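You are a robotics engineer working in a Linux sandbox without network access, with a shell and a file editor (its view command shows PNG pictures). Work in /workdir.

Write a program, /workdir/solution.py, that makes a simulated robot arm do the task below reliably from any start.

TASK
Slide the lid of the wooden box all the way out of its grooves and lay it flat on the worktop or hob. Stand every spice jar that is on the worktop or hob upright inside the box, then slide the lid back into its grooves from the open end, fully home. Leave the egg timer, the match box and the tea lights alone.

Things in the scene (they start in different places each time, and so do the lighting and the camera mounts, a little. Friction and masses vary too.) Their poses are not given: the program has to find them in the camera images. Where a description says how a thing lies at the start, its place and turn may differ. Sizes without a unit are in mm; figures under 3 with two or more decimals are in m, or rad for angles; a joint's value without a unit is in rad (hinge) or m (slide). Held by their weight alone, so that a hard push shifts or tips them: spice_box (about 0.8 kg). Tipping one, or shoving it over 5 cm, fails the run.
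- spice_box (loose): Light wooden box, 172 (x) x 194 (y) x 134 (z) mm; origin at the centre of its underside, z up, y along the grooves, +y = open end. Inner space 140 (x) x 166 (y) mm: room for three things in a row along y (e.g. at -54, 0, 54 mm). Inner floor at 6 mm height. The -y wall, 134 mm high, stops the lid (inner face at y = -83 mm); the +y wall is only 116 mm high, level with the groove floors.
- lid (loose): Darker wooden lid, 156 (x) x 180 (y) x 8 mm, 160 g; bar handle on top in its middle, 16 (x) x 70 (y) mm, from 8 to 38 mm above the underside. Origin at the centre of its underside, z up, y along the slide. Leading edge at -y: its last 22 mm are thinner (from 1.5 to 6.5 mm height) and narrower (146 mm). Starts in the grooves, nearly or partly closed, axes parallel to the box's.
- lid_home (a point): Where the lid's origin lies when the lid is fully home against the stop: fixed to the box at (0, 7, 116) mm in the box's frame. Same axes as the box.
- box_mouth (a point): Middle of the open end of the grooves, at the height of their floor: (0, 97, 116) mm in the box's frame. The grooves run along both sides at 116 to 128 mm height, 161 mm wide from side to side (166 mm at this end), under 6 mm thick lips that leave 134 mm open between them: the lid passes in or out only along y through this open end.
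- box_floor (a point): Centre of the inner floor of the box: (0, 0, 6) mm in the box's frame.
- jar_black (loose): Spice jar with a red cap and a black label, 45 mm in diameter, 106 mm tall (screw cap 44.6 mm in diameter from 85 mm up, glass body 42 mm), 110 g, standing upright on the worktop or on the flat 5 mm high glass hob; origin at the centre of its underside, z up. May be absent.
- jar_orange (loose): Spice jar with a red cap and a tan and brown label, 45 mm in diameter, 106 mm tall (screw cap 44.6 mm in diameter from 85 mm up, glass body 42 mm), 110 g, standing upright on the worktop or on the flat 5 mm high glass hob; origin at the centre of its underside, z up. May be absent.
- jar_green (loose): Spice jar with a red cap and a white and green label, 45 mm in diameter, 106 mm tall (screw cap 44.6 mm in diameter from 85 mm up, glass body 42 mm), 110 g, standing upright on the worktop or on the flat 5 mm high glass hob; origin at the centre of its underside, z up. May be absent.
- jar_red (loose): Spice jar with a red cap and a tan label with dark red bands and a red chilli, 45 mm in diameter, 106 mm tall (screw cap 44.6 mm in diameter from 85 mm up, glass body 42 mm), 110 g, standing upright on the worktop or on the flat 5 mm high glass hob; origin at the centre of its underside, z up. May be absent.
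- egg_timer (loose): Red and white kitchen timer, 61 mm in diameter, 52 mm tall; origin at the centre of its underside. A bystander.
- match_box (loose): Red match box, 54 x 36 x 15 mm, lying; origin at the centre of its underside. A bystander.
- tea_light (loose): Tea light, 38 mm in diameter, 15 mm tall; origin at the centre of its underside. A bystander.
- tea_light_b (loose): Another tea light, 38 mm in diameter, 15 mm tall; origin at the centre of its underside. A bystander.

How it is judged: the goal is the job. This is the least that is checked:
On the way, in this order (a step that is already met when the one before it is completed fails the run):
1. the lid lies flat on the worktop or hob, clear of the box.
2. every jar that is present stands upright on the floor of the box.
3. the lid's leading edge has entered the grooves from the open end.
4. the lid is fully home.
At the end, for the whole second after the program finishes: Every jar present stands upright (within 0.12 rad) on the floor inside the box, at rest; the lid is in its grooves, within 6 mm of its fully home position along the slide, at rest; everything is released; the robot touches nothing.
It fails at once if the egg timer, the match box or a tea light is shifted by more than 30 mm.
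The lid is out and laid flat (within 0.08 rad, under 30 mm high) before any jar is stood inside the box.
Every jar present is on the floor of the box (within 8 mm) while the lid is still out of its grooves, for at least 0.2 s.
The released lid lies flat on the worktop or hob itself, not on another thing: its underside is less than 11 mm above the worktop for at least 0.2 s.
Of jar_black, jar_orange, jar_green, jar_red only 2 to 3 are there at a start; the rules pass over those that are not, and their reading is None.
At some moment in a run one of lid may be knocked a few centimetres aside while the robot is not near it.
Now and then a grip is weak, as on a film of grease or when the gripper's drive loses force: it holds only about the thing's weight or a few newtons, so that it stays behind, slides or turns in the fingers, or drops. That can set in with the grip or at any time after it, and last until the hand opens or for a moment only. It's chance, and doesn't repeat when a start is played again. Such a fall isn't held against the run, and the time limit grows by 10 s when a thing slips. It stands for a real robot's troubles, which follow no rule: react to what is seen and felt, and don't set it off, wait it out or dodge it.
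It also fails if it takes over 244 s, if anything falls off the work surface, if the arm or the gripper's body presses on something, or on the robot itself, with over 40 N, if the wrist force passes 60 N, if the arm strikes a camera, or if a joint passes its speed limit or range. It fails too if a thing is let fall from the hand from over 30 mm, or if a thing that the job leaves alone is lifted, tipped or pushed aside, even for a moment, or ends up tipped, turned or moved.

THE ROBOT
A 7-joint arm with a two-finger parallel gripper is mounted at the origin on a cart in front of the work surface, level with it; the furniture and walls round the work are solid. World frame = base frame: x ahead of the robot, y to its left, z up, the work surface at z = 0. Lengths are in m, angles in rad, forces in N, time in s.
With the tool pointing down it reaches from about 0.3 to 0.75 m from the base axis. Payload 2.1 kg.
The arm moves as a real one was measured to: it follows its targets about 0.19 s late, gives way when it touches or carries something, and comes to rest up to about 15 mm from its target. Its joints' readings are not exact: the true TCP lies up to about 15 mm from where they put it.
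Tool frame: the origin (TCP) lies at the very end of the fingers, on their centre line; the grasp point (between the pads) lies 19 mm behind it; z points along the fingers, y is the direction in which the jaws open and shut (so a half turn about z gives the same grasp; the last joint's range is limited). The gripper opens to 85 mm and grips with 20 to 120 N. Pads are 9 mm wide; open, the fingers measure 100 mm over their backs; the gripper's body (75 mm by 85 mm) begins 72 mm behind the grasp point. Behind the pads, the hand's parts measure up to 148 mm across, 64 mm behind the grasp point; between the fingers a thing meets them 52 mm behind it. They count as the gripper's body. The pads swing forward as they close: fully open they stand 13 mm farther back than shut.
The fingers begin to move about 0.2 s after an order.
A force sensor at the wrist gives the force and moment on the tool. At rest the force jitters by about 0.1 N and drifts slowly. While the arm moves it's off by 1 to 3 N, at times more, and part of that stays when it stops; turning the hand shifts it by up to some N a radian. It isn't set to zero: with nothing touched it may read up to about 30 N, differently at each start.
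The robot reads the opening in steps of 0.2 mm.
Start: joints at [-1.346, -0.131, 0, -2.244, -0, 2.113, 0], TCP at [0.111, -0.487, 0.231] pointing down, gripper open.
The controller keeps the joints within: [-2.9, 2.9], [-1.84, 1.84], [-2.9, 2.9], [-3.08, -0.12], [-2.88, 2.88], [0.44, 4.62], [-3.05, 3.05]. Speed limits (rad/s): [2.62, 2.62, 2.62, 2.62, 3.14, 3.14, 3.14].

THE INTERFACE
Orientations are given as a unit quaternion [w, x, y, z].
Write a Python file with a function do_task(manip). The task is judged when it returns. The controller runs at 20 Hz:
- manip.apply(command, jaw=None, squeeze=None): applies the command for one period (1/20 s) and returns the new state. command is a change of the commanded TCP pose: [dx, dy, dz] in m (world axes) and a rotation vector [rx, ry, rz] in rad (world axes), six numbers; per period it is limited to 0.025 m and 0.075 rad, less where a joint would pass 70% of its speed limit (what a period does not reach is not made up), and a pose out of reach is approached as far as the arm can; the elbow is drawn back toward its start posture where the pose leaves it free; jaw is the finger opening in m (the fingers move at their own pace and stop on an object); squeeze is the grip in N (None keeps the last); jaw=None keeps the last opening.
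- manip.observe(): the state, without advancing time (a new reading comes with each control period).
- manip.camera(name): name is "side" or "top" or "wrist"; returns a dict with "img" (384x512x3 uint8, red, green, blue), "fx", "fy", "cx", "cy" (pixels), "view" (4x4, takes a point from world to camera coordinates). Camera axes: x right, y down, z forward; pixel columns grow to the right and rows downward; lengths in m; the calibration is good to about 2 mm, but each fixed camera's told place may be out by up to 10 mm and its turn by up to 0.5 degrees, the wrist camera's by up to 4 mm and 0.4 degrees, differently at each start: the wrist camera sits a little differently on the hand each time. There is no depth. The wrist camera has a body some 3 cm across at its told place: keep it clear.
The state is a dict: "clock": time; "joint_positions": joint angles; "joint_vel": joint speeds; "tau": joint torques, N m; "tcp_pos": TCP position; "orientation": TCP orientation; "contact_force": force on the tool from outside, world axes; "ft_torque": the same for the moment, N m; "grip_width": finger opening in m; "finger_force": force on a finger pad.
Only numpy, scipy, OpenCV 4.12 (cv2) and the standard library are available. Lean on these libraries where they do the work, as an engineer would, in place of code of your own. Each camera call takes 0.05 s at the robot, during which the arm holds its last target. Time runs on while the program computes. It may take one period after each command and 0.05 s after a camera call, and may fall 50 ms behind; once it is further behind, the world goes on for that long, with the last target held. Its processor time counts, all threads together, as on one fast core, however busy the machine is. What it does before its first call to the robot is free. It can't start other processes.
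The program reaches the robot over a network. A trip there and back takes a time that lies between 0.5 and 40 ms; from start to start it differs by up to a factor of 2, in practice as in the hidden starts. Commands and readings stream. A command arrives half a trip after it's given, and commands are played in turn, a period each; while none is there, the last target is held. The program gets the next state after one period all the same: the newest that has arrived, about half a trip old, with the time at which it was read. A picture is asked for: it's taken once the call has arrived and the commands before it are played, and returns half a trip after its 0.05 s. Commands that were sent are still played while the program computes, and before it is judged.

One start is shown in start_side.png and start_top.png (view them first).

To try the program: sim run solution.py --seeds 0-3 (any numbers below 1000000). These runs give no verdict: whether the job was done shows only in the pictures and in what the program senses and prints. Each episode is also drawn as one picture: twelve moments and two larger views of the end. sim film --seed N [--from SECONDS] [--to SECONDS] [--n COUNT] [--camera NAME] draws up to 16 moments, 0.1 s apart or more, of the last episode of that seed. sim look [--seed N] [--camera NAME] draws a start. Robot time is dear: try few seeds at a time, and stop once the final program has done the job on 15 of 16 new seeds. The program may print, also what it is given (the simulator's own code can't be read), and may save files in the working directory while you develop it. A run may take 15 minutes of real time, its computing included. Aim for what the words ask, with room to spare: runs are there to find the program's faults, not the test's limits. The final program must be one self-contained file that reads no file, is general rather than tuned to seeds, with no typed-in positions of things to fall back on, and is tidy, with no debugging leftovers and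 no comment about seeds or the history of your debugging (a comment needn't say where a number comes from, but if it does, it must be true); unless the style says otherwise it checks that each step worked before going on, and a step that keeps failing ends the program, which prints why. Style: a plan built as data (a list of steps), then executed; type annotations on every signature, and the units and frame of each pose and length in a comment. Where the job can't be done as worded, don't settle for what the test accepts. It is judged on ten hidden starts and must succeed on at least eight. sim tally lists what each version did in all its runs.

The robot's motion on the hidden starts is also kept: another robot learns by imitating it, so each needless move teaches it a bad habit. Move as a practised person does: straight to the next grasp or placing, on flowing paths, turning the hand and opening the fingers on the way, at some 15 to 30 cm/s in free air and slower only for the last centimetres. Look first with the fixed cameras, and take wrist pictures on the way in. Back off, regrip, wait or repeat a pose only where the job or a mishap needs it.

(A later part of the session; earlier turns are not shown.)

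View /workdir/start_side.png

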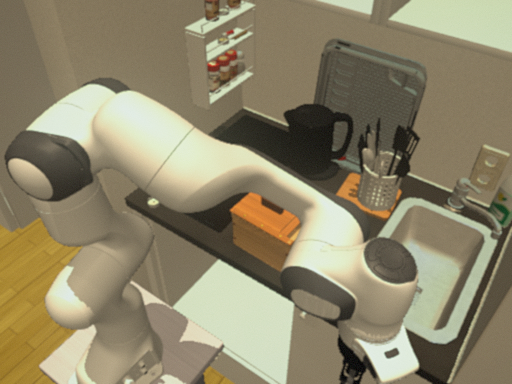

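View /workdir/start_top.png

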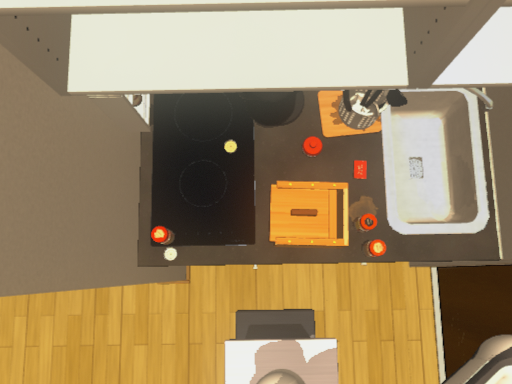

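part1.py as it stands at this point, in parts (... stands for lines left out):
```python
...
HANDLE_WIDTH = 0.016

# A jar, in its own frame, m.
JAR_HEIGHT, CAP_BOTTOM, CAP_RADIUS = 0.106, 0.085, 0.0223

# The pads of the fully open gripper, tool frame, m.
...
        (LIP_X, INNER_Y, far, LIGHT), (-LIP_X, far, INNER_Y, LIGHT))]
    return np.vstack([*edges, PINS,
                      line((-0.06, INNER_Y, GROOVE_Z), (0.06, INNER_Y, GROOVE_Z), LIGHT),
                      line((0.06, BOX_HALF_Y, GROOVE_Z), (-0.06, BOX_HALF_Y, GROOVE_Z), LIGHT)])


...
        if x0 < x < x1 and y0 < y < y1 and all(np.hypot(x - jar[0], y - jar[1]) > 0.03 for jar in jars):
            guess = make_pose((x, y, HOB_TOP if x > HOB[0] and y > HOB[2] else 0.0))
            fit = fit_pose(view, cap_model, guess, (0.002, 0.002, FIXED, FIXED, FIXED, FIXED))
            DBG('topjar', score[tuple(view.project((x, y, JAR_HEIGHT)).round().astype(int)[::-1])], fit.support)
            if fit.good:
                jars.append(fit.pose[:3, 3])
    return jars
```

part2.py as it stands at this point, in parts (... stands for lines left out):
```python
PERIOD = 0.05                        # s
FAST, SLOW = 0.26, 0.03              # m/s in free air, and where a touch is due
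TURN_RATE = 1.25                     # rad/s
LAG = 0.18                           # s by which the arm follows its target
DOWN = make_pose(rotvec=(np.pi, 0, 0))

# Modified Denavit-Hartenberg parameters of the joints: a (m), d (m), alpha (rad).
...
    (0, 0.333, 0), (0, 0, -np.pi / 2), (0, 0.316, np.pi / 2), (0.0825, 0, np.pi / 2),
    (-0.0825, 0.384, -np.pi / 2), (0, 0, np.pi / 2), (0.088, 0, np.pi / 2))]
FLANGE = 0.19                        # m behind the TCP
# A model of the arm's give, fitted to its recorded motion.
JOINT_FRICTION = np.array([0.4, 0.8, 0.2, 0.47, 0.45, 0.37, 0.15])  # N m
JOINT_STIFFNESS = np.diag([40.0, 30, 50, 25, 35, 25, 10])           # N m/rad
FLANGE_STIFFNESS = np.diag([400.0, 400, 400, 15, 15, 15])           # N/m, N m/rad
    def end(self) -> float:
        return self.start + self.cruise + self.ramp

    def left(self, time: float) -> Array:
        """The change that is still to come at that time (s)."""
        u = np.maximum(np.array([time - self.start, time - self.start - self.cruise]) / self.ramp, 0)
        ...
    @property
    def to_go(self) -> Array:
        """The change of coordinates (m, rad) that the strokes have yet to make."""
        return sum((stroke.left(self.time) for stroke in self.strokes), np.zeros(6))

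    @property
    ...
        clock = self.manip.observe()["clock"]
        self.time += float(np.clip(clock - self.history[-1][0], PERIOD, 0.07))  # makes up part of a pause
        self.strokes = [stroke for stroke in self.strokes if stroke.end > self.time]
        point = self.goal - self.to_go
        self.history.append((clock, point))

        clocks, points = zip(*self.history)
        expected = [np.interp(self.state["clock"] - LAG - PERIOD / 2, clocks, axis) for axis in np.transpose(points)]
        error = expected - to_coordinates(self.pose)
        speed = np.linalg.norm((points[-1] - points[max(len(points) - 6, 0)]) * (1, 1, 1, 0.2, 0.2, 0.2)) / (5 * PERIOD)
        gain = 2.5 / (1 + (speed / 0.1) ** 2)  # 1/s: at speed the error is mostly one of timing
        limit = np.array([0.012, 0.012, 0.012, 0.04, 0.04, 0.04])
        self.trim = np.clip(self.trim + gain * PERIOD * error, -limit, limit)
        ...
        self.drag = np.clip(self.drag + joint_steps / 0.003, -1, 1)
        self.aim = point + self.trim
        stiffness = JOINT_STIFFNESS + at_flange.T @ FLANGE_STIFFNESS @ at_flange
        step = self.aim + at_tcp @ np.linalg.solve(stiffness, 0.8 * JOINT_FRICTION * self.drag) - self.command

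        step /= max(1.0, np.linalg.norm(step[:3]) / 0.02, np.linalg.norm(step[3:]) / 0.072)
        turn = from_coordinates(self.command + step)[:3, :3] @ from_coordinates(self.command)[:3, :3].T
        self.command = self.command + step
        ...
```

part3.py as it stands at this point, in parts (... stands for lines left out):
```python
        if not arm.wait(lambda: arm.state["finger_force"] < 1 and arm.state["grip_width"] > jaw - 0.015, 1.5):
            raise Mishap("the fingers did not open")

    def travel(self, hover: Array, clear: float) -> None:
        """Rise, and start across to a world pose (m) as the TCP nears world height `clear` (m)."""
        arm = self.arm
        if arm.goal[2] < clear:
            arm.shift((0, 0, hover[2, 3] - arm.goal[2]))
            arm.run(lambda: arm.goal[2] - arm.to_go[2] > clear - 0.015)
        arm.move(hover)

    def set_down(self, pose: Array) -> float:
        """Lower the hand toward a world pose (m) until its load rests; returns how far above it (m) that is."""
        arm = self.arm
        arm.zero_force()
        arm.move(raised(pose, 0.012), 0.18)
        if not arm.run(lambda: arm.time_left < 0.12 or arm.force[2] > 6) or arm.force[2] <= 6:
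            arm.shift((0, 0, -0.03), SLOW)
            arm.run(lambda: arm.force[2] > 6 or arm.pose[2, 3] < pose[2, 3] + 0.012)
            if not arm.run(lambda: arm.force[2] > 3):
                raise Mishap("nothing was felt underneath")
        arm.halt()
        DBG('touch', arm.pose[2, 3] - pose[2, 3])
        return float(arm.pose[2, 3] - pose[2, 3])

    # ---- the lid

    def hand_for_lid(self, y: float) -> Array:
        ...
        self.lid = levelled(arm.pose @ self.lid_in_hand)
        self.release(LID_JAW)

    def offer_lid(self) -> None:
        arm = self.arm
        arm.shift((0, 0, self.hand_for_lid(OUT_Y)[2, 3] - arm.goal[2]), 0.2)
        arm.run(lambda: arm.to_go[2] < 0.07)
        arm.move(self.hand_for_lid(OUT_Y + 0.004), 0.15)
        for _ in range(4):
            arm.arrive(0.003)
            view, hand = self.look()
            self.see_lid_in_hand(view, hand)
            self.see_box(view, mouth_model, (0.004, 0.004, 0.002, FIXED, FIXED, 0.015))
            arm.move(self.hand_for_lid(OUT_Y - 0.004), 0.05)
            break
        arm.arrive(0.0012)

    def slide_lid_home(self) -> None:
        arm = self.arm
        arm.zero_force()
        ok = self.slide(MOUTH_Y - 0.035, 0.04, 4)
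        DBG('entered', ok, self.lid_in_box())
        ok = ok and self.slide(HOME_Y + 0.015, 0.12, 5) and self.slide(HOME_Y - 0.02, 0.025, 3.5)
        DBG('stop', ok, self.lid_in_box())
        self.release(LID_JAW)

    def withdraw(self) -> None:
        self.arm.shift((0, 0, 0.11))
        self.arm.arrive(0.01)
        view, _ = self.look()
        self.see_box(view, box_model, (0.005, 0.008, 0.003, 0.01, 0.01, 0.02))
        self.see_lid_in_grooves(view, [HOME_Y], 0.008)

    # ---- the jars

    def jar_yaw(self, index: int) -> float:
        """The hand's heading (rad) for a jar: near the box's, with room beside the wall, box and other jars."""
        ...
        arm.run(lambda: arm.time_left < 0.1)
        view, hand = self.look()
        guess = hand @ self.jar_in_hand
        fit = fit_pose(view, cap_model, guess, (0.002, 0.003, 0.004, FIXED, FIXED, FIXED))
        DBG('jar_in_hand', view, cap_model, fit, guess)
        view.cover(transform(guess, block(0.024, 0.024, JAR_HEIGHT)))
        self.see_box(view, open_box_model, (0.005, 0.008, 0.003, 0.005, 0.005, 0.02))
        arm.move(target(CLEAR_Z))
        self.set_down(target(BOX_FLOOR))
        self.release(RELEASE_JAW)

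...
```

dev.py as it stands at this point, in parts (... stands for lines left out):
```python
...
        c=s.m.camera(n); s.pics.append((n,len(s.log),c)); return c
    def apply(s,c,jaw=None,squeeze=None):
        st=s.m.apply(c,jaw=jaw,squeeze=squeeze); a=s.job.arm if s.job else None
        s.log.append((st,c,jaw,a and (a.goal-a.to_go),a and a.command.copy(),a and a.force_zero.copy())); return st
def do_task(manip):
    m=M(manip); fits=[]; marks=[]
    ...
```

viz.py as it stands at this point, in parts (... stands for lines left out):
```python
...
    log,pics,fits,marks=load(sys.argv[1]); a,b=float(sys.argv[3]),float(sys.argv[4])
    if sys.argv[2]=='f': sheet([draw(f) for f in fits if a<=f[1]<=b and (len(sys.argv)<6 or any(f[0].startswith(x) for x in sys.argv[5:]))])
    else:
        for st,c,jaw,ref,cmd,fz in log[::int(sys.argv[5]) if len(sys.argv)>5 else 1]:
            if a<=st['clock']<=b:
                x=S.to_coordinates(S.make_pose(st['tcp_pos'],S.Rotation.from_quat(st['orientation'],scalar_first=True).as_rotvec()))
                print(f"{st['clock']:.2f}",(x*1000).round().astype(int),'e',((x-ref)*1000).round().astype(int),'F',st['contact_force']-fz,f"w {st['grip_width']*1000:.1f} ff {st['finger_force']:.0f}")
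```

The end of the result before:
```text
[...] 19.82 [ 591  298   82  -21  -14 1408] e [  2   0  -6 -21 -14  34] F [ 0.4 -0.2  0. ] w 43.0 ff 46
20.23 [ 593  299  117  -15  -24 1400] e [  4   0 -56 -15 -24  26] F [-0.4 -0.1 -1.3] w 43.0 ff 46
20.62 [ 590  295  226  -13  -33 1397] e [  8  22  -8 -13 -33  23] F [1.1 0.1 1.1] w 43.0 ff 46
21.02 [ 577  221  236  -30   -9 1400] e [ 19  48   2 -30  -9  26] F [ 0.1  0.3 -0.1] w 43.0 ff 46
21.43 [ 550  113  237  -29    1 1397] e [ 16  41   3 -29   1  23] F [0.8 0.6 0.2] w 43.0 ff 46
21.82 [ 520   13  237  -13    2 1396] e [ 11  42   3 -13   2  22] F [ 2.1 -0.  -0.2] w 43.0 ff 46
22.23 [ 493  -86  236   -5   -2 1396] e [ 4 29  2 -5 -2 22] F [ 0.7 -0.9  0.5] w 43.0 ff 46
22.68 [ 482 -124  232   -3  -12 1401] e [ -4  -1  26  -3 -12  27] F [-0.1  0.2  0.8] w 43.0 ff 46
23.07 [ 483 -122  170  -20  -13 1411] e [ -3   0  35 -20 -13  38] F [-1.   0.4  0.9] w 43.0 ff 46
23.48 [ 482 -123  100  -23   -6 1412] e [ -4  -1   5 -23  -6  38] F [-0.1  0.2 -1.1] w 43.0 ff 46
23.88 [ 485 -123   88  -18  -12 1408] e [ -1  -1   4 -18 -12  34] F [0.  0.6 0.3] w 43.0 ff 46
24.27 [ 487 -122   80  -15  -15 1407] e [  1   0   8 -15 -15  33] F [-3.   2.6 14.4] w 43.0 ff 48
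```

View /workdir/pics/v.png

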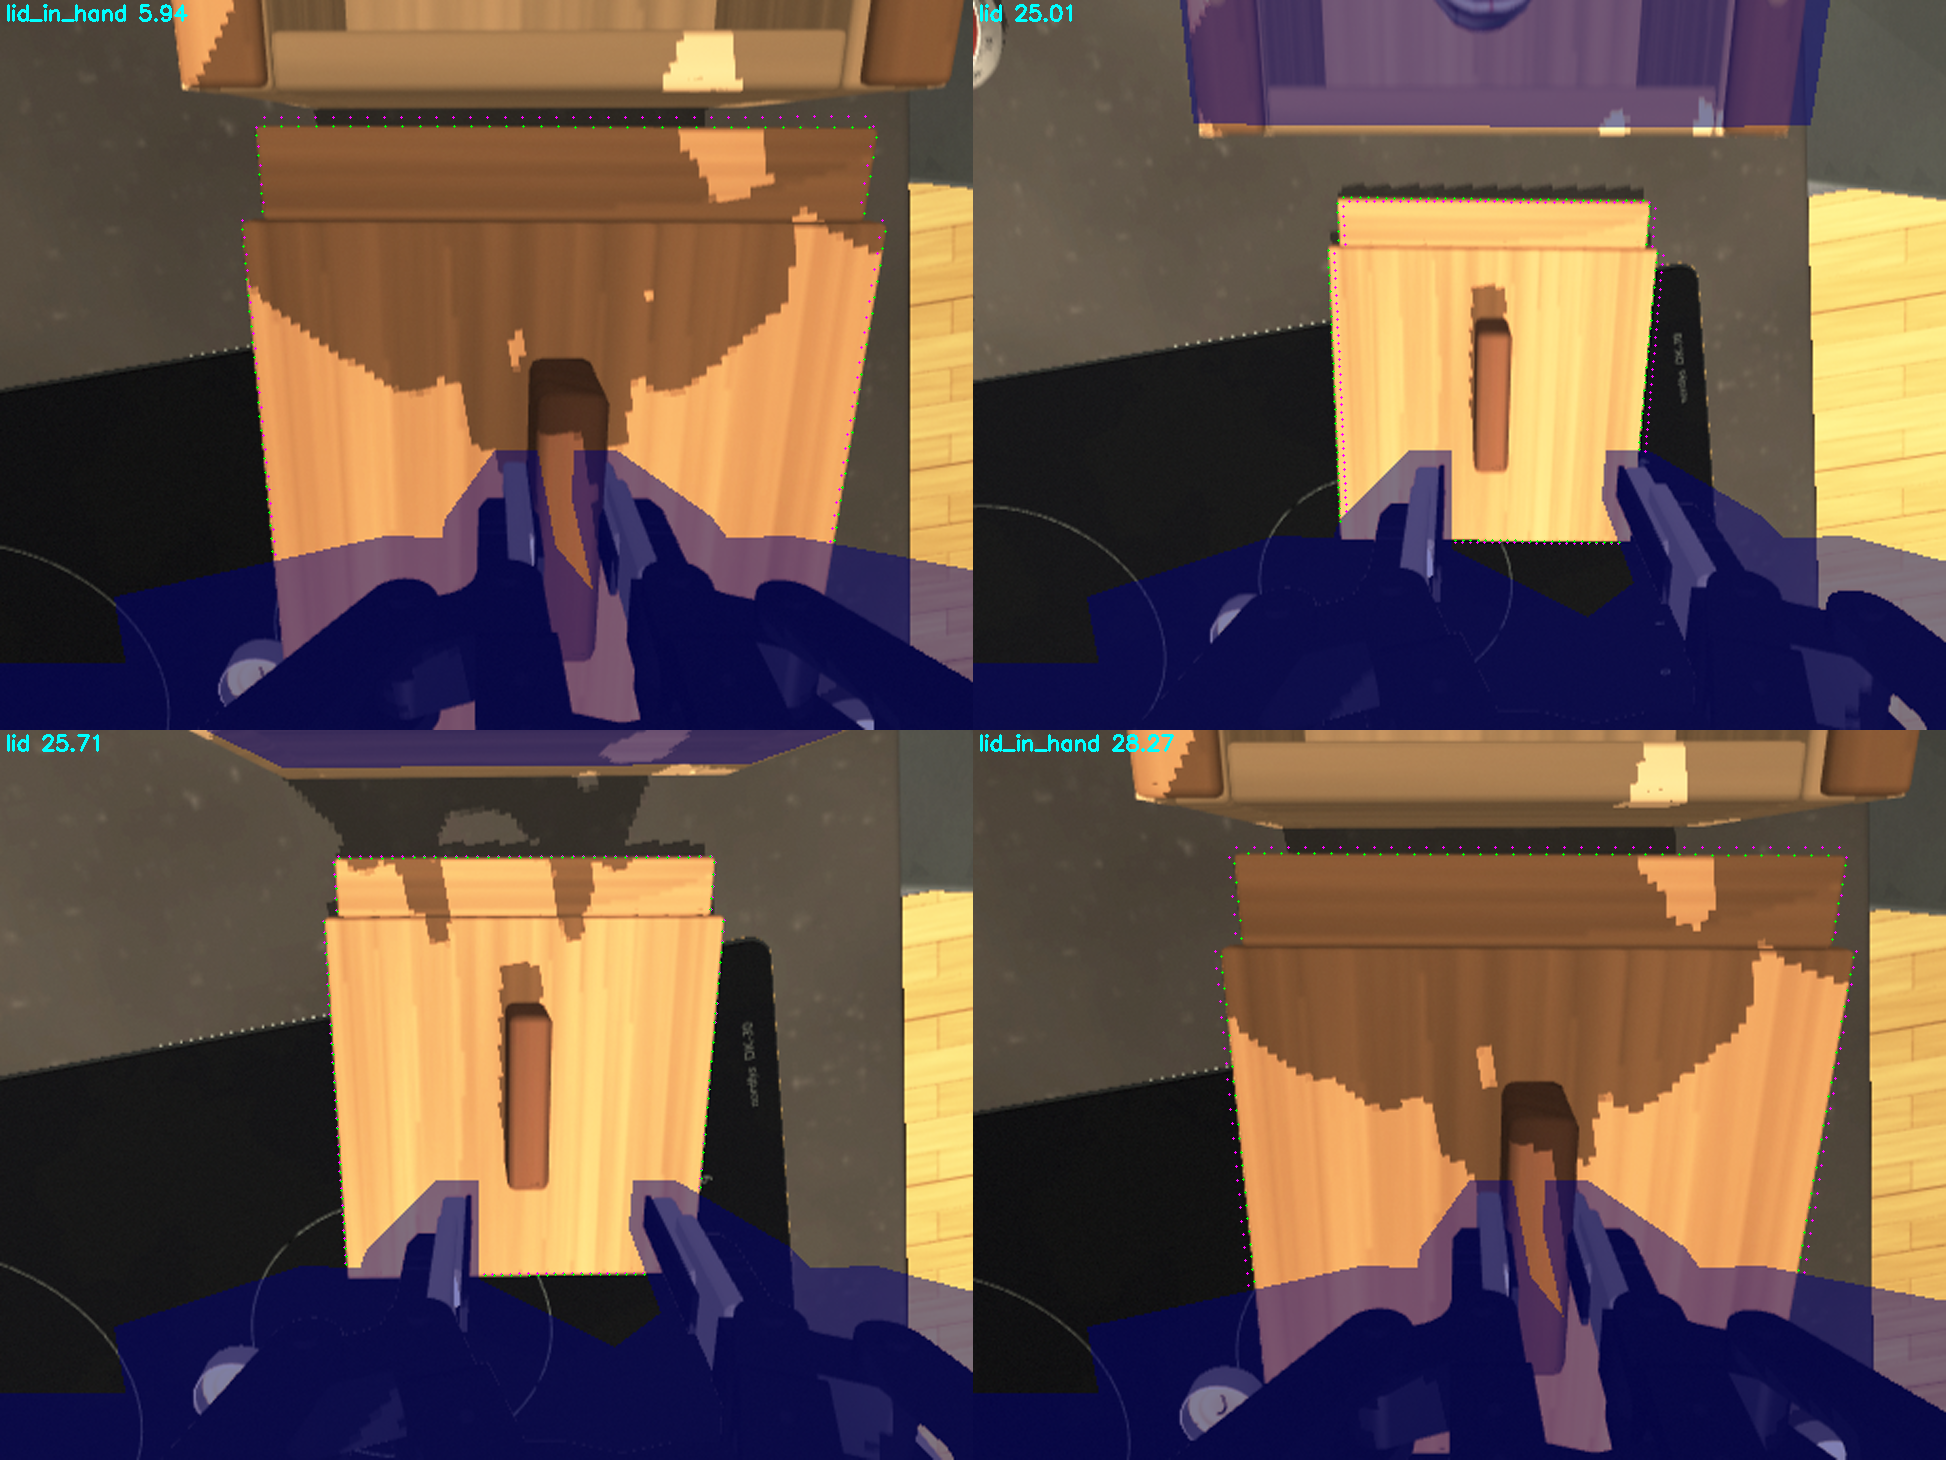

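```bash
cd /workdir; python3 - <<'E'
s=open('part1.py').read()
s=s.replace("line((0.06, BOX_HALF_Y, GROOVE_Z), (-0.06, BOX_HALF_Y, GROOVE_Z), LIGHT)","side((0.06, BOX_HALF_Y), (-0.06, BOX_HALF_Y), 0, GROOVE_Z, eye)")
s=s.replace("            DBG('topjar', score[tuple(view.project((x, y, JAR_HEIGHT)).round().astype(int)[::-1])], fit.support)\n","")
s=s.replace("0.106, 0.085, 0.0223","0.106, 0.085, 0.0221")
open('part1.py','w').write(s)
s=open('part2.py').read()
s=s.replace("LAG = 0.18                           # s by which the arm follows its target\n","")
s=s.replace("# A model of the arm's give, fitted to its recorded motion.\n","""# A model of how the arm follows its target, fitted to its recorded motion.
DELAY, DAMPING = 0.125, 0.11         # s
INERTIA = np.array([0.009, 0.009, 0.011, 0.0, 0.0, 0.002])          # s^2, per coordinate
""")
a=s.index("    def left(self");b=s.index("class Arm")
s=s[:a]+'''    def at(self, time: float) -> Array:
        """Rows: the change that is still to come at that time (s), the velocity and the acceleration."""
        u = np.maximum(np.array([time - self.start, time - self.start - self.cruise]) / self.ramp, 0)
        v = np.minimum(u, 1)
        curves = [(v ** 3 - v ** 4 / 2 + u - v) * self.ramp, 3 * v ** 2 - 2 * v ** 3, 6 * v * (1 - v) / self.ramp]
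        done, velocity, acceleration = np.array(curves) @ (1, -1) / self.cruise
        return np.outer((1 - done, velocity, acceleration), self.change)


'''+s[b:]
s=s.replace("sum((stroke.left(self.time) for stroke in self.strokes), np.zeros(6))","self.progress()[0]")
s=s.replace("    @property\n    def to_go",'''    def progress(self) -> Array:
        """`Stroke.at` summed over the strokes, now."""
        return sum((stroke.at(self.time) for stroke in self.strokes), np.zeros((3, 6)))

    @property
    def to_go''')
s=s.replace("        point = self.goal - self.to_go\n","        to_go, velocity, acceleration = self.progress()\n        point = self.goal - to_go\n")
s=s.replace("- LAG - PERIOD / 2","- DELAY")
s=s.replace("(5 * PERIOD)","(3 * PERIOD)").replace("len(points) - 6","len(points) - 4").replace("(speed / 0.1)","(speed / 0.15)")
s=s.replace("        step = self.aim + at_tcp @ np.linalg.solve(stiffness, 0.8 * JOINT_FRICTION * self.drag) - self.command\n",
"""        friction = at_tcp @ np.linalg.solve(stiffness, 0.8 * JOINT_FRICTION * self.drag)
        step = self.aim + friction + DAMPING * velocity + INERTIA * acceleration - self.command
""")
s=s.replace("/ 0.02, np","/ 0.022, np")
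open('part2.py','w').write(s)

s=open('part3.py').read()
a=s.index("    def travel(");b=s.index("    # ---- the lid")
s=s[:a]+'''    def travel(self, hover: Array, clear: float) -> None:
        """Rise, and start across to a world pose (m) as the TCP nears world height `clear` (m)."""
        arm = self.arm
        if arm.goal[2] < clear:
            arm.shift((0, 0, hover[2, 3] - arm.goal[2]))
        arm.run(lambda: arm.goal[2] - arm.to_go[2] > clear - 0.015)
        arm.move(hover)

    def set_down(self, pose: Array) -> float:
        """Lower the hand toward a world pose (m) until its load rests; returns how far above it (m) that is."""
        arm = self.arm
        arm.zero_force()
        arm.move(raised(pose, 0.009), 0.18)
        arm.run(lambda: arm.time_left < 0.2 or arm.force[2] > 6)
        if arm.force[2] <= 6:
            arm.shift((0, 0, -0.021), SLOW)
            arm.run(lambda: arm.force[2] > (2.5 if arm.pose[2, 3] < pose[2, 3] + 0.008 else 6))
        arm.halt()
        DBG('touch', arm.pose[2, 3] - pose[2, 3])
        return float(arm.pose[2, 3] - pose[2, 3])

'''+s[b:]
a=s.index("    def offer_lid(");b=s.index("    # ---- the jars")
s=s[:a]+'''    def offer_lid(self) -> None:
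        arm = self.arm
        arm.shift((0, 0, self.hand_for_lid(OUT_Y)[2, 3] - arm.goal[2]), 0.16)
        arm.run(lambda: arm.to_go[2] < 0.07)
        arm.move(self.hand_for_lid(OUT_Y + 0.004), 0.15)
        for _ in range(4):
            arm.arrive(0.003)
            view, hand = self.look()
            self.see_lid_in_hand(view, hand)
            self.see_box(view, mouth_model, (0.004, 0.004, 0.002, FIXED, FIXED, 0.015))
            arm.move(self.hand_for_lid(OUT_Y - 0.004), 0.05)
            break
        arm.arrive(0.0015)

    def slide_lid_home(self) -> None:
        arm = self.arm
        arm.zero_force()
        ok = self.slide(MOUTH_Y - 0.035, 0.04, 2)
        DBG('entered', ok, self.lid_in_box())
        ok = ok and self.slide(HOME_Y + 0.01, 0.12, 4) and self.slide(HOME_Y - 0.012, 0.025, 1.8)
        DBG('stop', ok, self.lid_in_box())
        arm.halt()
        self.release(LID_JAW)

    def withdraw(self) -> None:
        self.arm.shift((0, 0, 0.11))
        self.arm.arrive(0.01)
        view, _ = self.look()
        self.see_box(view, box_model, (0.005, 0.008, 0.003, 0.01, 0.01, 0.02))
        self.see_lid_in_grooves(view, [HOME_Y], 0.008)

'''+s[b:]
s=s.replace('''        fit = fit_pose(view, cap_model, guess, (0.002, 0.003, 0.004, FIXED, FIXED, FIXED))
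''','''        fit = fit_pose(View(view.image, view.intrinsics, view.world_in_camera), cap_model, guess, (0.001, 0.003, 0.008, FIXED, FIXED, FIXED))
''')
s=s.replace("        self.set_down(target(BOX_FLOOR))","        self.set_down(raised(target(BOX_FLOOR), hand[2, 3] - fit.pose[2, 3] - JAR_GRIP_Z))")
s=s.replace('''        step()
''','''        try:
            step()
        except Mishap:
            job.arm.watch = None
            job.arm.halt()
            job.arm.wait(lambda: False, 1.5)
            job.look()
            raise
''')
open('part3.py','w').write(s)
s=open('dev.py').read()
s=s.replace("a and (a.goal-a.to_go),a and a.command.copy(),a and a.force_zero.copy()))","a and (a.goal-a.to_go),a and a.command.copy(),a and a.force_zero.copy(),a and a.skew))")
s=s.replace("    name=f","""    w=[l[0]['clock'] for l in m.log if l[2]==0 and 3<l[0]['finger_force']<33]
    if w: print('WEAK',np.round(w[0],2),np.round(w[-1],2),len(w),[round(l[0]['finger_force']) for l in m.log if l[0]['clock'] in w[::4]][:12])
    name=f""")
open('dev.py','w').write(s)
s=open('viz.py').read()
s=s.replace("for st,c,jaw,ref,cmd,fz in","for st,c,jaw,ref,cmd,fz,sk in").replace(".as_rotvec()))\n",".as_rotvec())@sk)\n")
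open('viz.py','w').write(s)
E
sim run dev.py --seeds 3-6 > out.txt; grep -v '==\| jar \|skew' out.txt | cut -c1-190
```

```text
seed 3: ran (21.88 s)
  peaks (forces smoothed over 0.04 s; joint_speed as a share of its limit): {'wrist_N': 17.63, 'joint_speed': 0.32}
  printed:
    2.71    box [ 492.7 -128.5    6.3   -6.3   -2.    20. ] d [ 5.3 -2.   6.3 -6.3 -2.  25.9] 0.74 124
    2.71    lid [491.7 -96.4 122.1  -0.   -0.   -5.7] d [ 0.  -3.7 -0.  -0.  -0.   0.2] 0.84 16 [  0.   31.2 116.   -0.   -0.    0.2]
    3.07    box [ 491.9 -127.1    6.2    0.4   -1.1   -5.5] d [ 0.3  0.6  0.1  0.4 -1.1  0.4] 0.75 108
    3.07    lid [491.7 -96.  122.2  -0.   -0.   -5.6] d [-0.1 -0.1 -0.   0.  -0.   0.3] 0.86 18 [ -0.1  31.1 116.    0.   -0.    0.3]
    5.97    lid_in_hand [489.4  74.5 123.2 -44.8  -5.8  -1.7] d [ -0.    3.2  -1.7 -41.9   0.2   1.6] 0.79 72 [ -3.4 201.6 117.  -44.8  -5.9   4.2]
    5.97    box [ 494.9 -121.8    5.1   -0.    -0.    -3.6] d [ 3.2  5.4 -1.2 -0.   0.   2.3] 0.47 30
    5.97    park [ 34.9 489.2 109.4  -1.6]
    7.52    touch -0.5
    13.82    jar_in_hand [482.2 -84.3 164.1  17.5   5.9 388.9] d [ 1.8  0.   1.8  0.   0.  -0. ] 0.68 27
    13.82    box [ 492.4 -127.     6.2   -0.8    0.7   -5.5] d [ 0.8  0.2 -0.  -0.8  0.7  0.4] 0.62 109
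    15.28    touch 0.1
    Traceback (most recent call last):
      File "/workdir/dev.py", line 24, in do_task
        try: S.do_task(m)
             ~~~~~~~~~^^^
      File "sol", line 956, in do_task
      File "sol", line 931, in stow_jar
      File "sol", line 745, in travel
      File "sol", line 565, in run
      File "sol", line 558, in tick
      File "sol", line 730, in watch
    
    WEAK 4.52 19.58 21 [31, 27, 27, 26, 9, 7]
    END 20.5333 r_978809
seed 4: ran (34.65 s)
  peaks (forces smoothed over 0.04 s; joint_speed as a share of its limit): {'wrist_N': 5.2, 'joint_speed': 0.49}
  printed:
    2.66    box [ 558.7 -130.4    6.8  -11.2   -1.4 -144.4] d [ 19.7 -11.6   6.8 -11.   -2.4  35. ] 0.83 139
    2.66    lid [ 562.6 -100.5  122.4   -0.    -0.  -179. ] d [ 0.  -1.3 -0.  -0.  -0.   0.3] 0.94 15 [  0.   28.8 116.   -0.   -0.    0.3]
    3.02    box [ 557.7 -128.8    5.7   -2.9   -1.2 -178.8] d [ 0.3  0.1 -0.7 -2.8 -1.5  0.6] 0.78 107
    3.02    lid [ 562.7  -99.   121.6   -0.    -0.  -179. ] d [-0.1  0.8 -0.   0.  -0.   0.3] 0.81 17 [ -0.1  29.6 116.    0.   -0.    0.3]
    5.97    lid_in_hand [ 593.2   71.5  123.8    2.5   -4.8 -175. ] d [ 0.5  2.5  0.4 -2.8 -0.1  1.8] 1.0 89 [ -0.5 202.9 118.2   3.   -4.5   4.3]
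    5.97    box [ 556.6 -132.9    5.6   -0.    -0.  -179.6] d [-0.  -4.9  0.  -0.  -0.  -0.3] 1.0 24
    5.97    park [  25.9  591.1   97.3 -175. ]
    7.47    touch -0.6
    14.38    jar_in_hand [ 551.9  -96.2  160.8    6.3    5.5 1677. ] d [-0.8  1.9 -0.1  0.   0.   0. ] 0.75 30
    14.38    box [ 558.  -128.3    6.4   -0.1   -1.  -181. ] d [ 0.5  4.9  0.8 -0.  -1.  -1.4] 0.87 163
    15.88    touch -2.7
    22.59    jar_in_hand [ 541.3 -155.6  164.2   10.3    7.8   -7.3] d [ 2.4  0.8  1.1 -0.  -0.   0. ] 0.8 32
    22.59    box [ 557.  -129.6    5.8   -3.6   -0.  -181.4] d [-0.6 -1.5 -0.6 -3.6 -0.3 -0.4] 0.85 139
    24.04    touch -0.5
    25.99    lid [ 597.    94.4   10.3    3.1   -0.5 -181.2] d [ 3.7 -2.5  0.4  3.1 -0.2 -7.2] 1.0 136
    26.69    lid [ 596.1   95.9    9.9    5.3    0.1 -178.3] d [-1.1  1.3 -0.4  5.2  0.6  2.9] 1.0 112
    28.85    lid_in_hand [ 595.    73.   123.8    3.5  -13.5 -178.2] d [ 0.5  1.9  0.4  9.1 -0.2 10.8] 1.0 91 [  0.9 205.7 118.    4.7 -13.1   3.1]
    28.85    box [ 556.1 -135.1    6.    -0.     0.  -180.2] d [ 0.1 -6.1  0.1 -0.   0.   1.2] 1.0 24
    30.55    entered True [ -2.2 155.3 118. ]
    32.1    stop False [ -1.   16.  118.4]
    33.35    box [ 558.1 -128.8    5.6    0.4   -4.1 -182.3] d [ 0.9  6.6 -0.4  0.8 -4.  -2.1] 0.9 157
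    33.35    lid [ 558.8 -122.   121.6   -0.    -0.  -181.9] d [ 0.  -0.2 -0.  -0.  -0.   0.4] 0.9 18 [  0.    6.8 116.   -0.   -0.    0.4]
    END 33.3 r_980229
seed 5: ran (25.99 s)
  peaks (forces smoothed over 0.04 s; joint_speed as a share of its limit): {'wrist_N': 5.29, 'joint_speed': 0.3}
  printed:
    2.66    box [524.6 -95.4   6.2 -10.2  -0.6 -83.1] d [ 10.3 -10.3   6.2 -10.2  -1.2  28.9] 0.84 139
    2.66    lid [ 527.   -64.7  121.9   -0.    -0.  -111.7] d [ 0.  -1.5 -0.  -0.  -0.   0.2] 1.0 14 [  0.   29.2 116.   -0.   -0.    0.2]
    3.02    box [ 524.3  -93.5    5.3   -4.2   -1.4 -111.9] d [ 0.5  0.3 -0.6 -4.1 -1.6  0.1] 0.76 100
    3.02    lid [ 527.4  -63.   121.2   -0.    -0.  -111.7] d [ 0.   0.6  0.   0.  -0.   0.3] 0.79 15 [  0.   29.8 116.    0.   -0.    0.3]
    5.92    lid_in_hand [ 545.9  108.6  122.9   -3.7   -3.5 -105. ] d [ 0.2  3.1  0.2 -4.6 -0.1  4.1] 1.0 89 [ -0.8 202.4 117.7  -3.5  -3.7   7. ]
    5.92    box [ 523.7  -98.4    5.2   -0.    -0.  -108.7] d [ 0.3 -5.8  0.1 -0.   0.   3.3] 1.0 24
    5.92    park [  13.   543.5  121.4 -105. ]
    7.27    touch -0.6
    13.38    jar_in_hand [516.  -53.7 161.8  14.    8.  384.1] d [1.2 0.1 0.5 0.  0.  0. ] 0.88 35
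    13.38    box [ 524.2  -93.1    5.8   -2.4   -0.1 -113. ] d [-0.1  5.4  0.6 -2.4 -0.2 -4.3] 0.81 149
    14.82    touch -1.4
    19.79    jar_in_hand [ 522.1 -129.1  161.3    3.6    7.5    8.4] d [ 1.7  1.4  0.6 -0.   0.  -0. ] 0.9 36
    19.79    box [ 523.3  -94.8    5.1   -3.8   -0.3 -113.5] d [-0.7 -2.1 -0.7 -3.7 -0.5 -0.5] 0.81 129
    21.24    touch -1.6
    23.14    lid [528.8 104.8   9.9   0.8  -0.4 -29.7] d [-16.4 -18.9   0.4   0.8  -0.4  74.4] 0.3 41
    Traceback (most recent call last):
      File "/workdir/dev.py", line 24, in do_task
        try: S.do_task(m)
             ~~~~~~~~~^^^
      File "sol", line 956, in do_task
      File "sol", line 789, in reach_for_lid
    sol.Mishap: the lid is not where it was left
    
    END 24.6417 r_803955
seed 6: ran (33.04 s)
  peaks (forces smoothed over 0.04 s; joint_speed as a share of its limit): {'wrist_N': 5.49, 'joint_speed': 0.29}
  printed:
    2.66    box [ 511.5 -134.     6.1  -14.5   -1.8  -49.8] d [  6.6  -7.2   6.1 -14.4  -2.3  23.4] 0.8 117
    2.66    lid [513.2 -89.3 121.5  -0.   -0.  -72.7] d [-0.2 -2.5 -0.   0.  -0.   0.4] 0.88 22 [ -0.2  41.9 116.    0.   -0.    0.4]
    3.01    box [ 510.8 -130.5    4.8   -2.    -2.1  -72.5] d [ 0.5  0.6 -0.7 -1.9 -2.2  0.7] 0.75 95
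    3.01    lid [513.4 -88.1 120.7  -0.   -0.  -72.8] d [-0.   0.1 -0.   0.  -0.   0.3] 0.92 24 [ -0.   42.  116.    0.   -0.    0.3]
    5.82    lid_in_hand [522.7  70.2 123.9  -1.4  -7.5 -65.1] d [ 0.3  2.1  0.4 -0.6 -0.1  5.2] 1.0 91 [ -2.3 200.6 119.2  -1.1  -7.5   8. ]
    5.82    box [ 512.9 -135.     4.1   -0.    -0.   -70. ] d [ 2.9 -4.8 -0.5 -0.   0.   3.1] 1.0 26
    5.82    park [ 36.2 519.9 106.4 -65.1]
    7.37    touch 0.4
    13.67    jar_in_hand [509.6 -92.3 160.8  19.1   9.3 385.2] d [ 2.2 -0.2  0.4 -0.  -0.   0. ] 0.8 32
    13.67    box [ 510.7 -130.6    5.4   -0.9   -1.1  -73.6] d [-2.5  4.2  1.3 -0.8 -1.1 -3.6] 0.8 152
    15.17    touch -0.9
    19.88    jar_in_hand [ 511.1 -165.6  159.     3.6   -2.     8.6] d [ 1.4  1.4  0.4  0.  -0.   0. ] 0.95 38
    19.88    box [ 508.7 -131.9    5.    -1.8    0.1  -73.1] d [-1.7 -1.5 -0.5 -1.8  0.   0.5] 0.71 116
    21.48    touch -2.0
    23.48    lid [527.3 144.9  10.1   0.7  -1.1 -70.2] d [ 2.1 38.1  0.   0.7 -1.  -5.3] 1.0 115
    24.23    lid [526.7 146.7   9.3   2.2  -1.4 -67.3] d [-0.7  1.8 -0.7  2.2 -1.3  2.9] 1.0 97
    26.73    lid_in_hand [526.8  73.4 122.6  10.7  -4.5 -72.8] d [ 0.4  1.6  0.4 14.1 -0.1  5.8] 1.0 91 [  3.  205.8 117.6  10.8  -4.2   0.3]
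    26.73    box [ 508.6 -137.     5.1   -0.     0.   -70.3] d [ 0.3 -5.4  0.1 -0.   0.   2.8] 1.0 24
    28.83    entered True [ -0.3 155.1 118.7]
    30.48    stop False [ -2.   14.  118.2]
    31.74    box [ 509.5 -133.     5.3    3.4   -4.   -73. ] d [ 0.6  4.1  0.2  3.6 -3.8 -2.7] 0.85 150
    31.74    lid [ 509.5 -126.7  121.2   -0.    -0.   -72.5] d [ 0.  -0.2 -0.  -0.  -0.   0.4] 0.9 18 [  0.    6.8 116.   -0.   -0.    0.4]
    END 31.6833 r_933908
seed 3 drawn, picture: /workdir/pics/film_34_3.png
seed 4 drawn, picture: /workdir/pics/film_34_4.png
seed 5 drawn, picture: /workdir/pics/film_34_5.png
seed 6 drawn, picture: /workdir/pics/film_34_6.png
4 run
```

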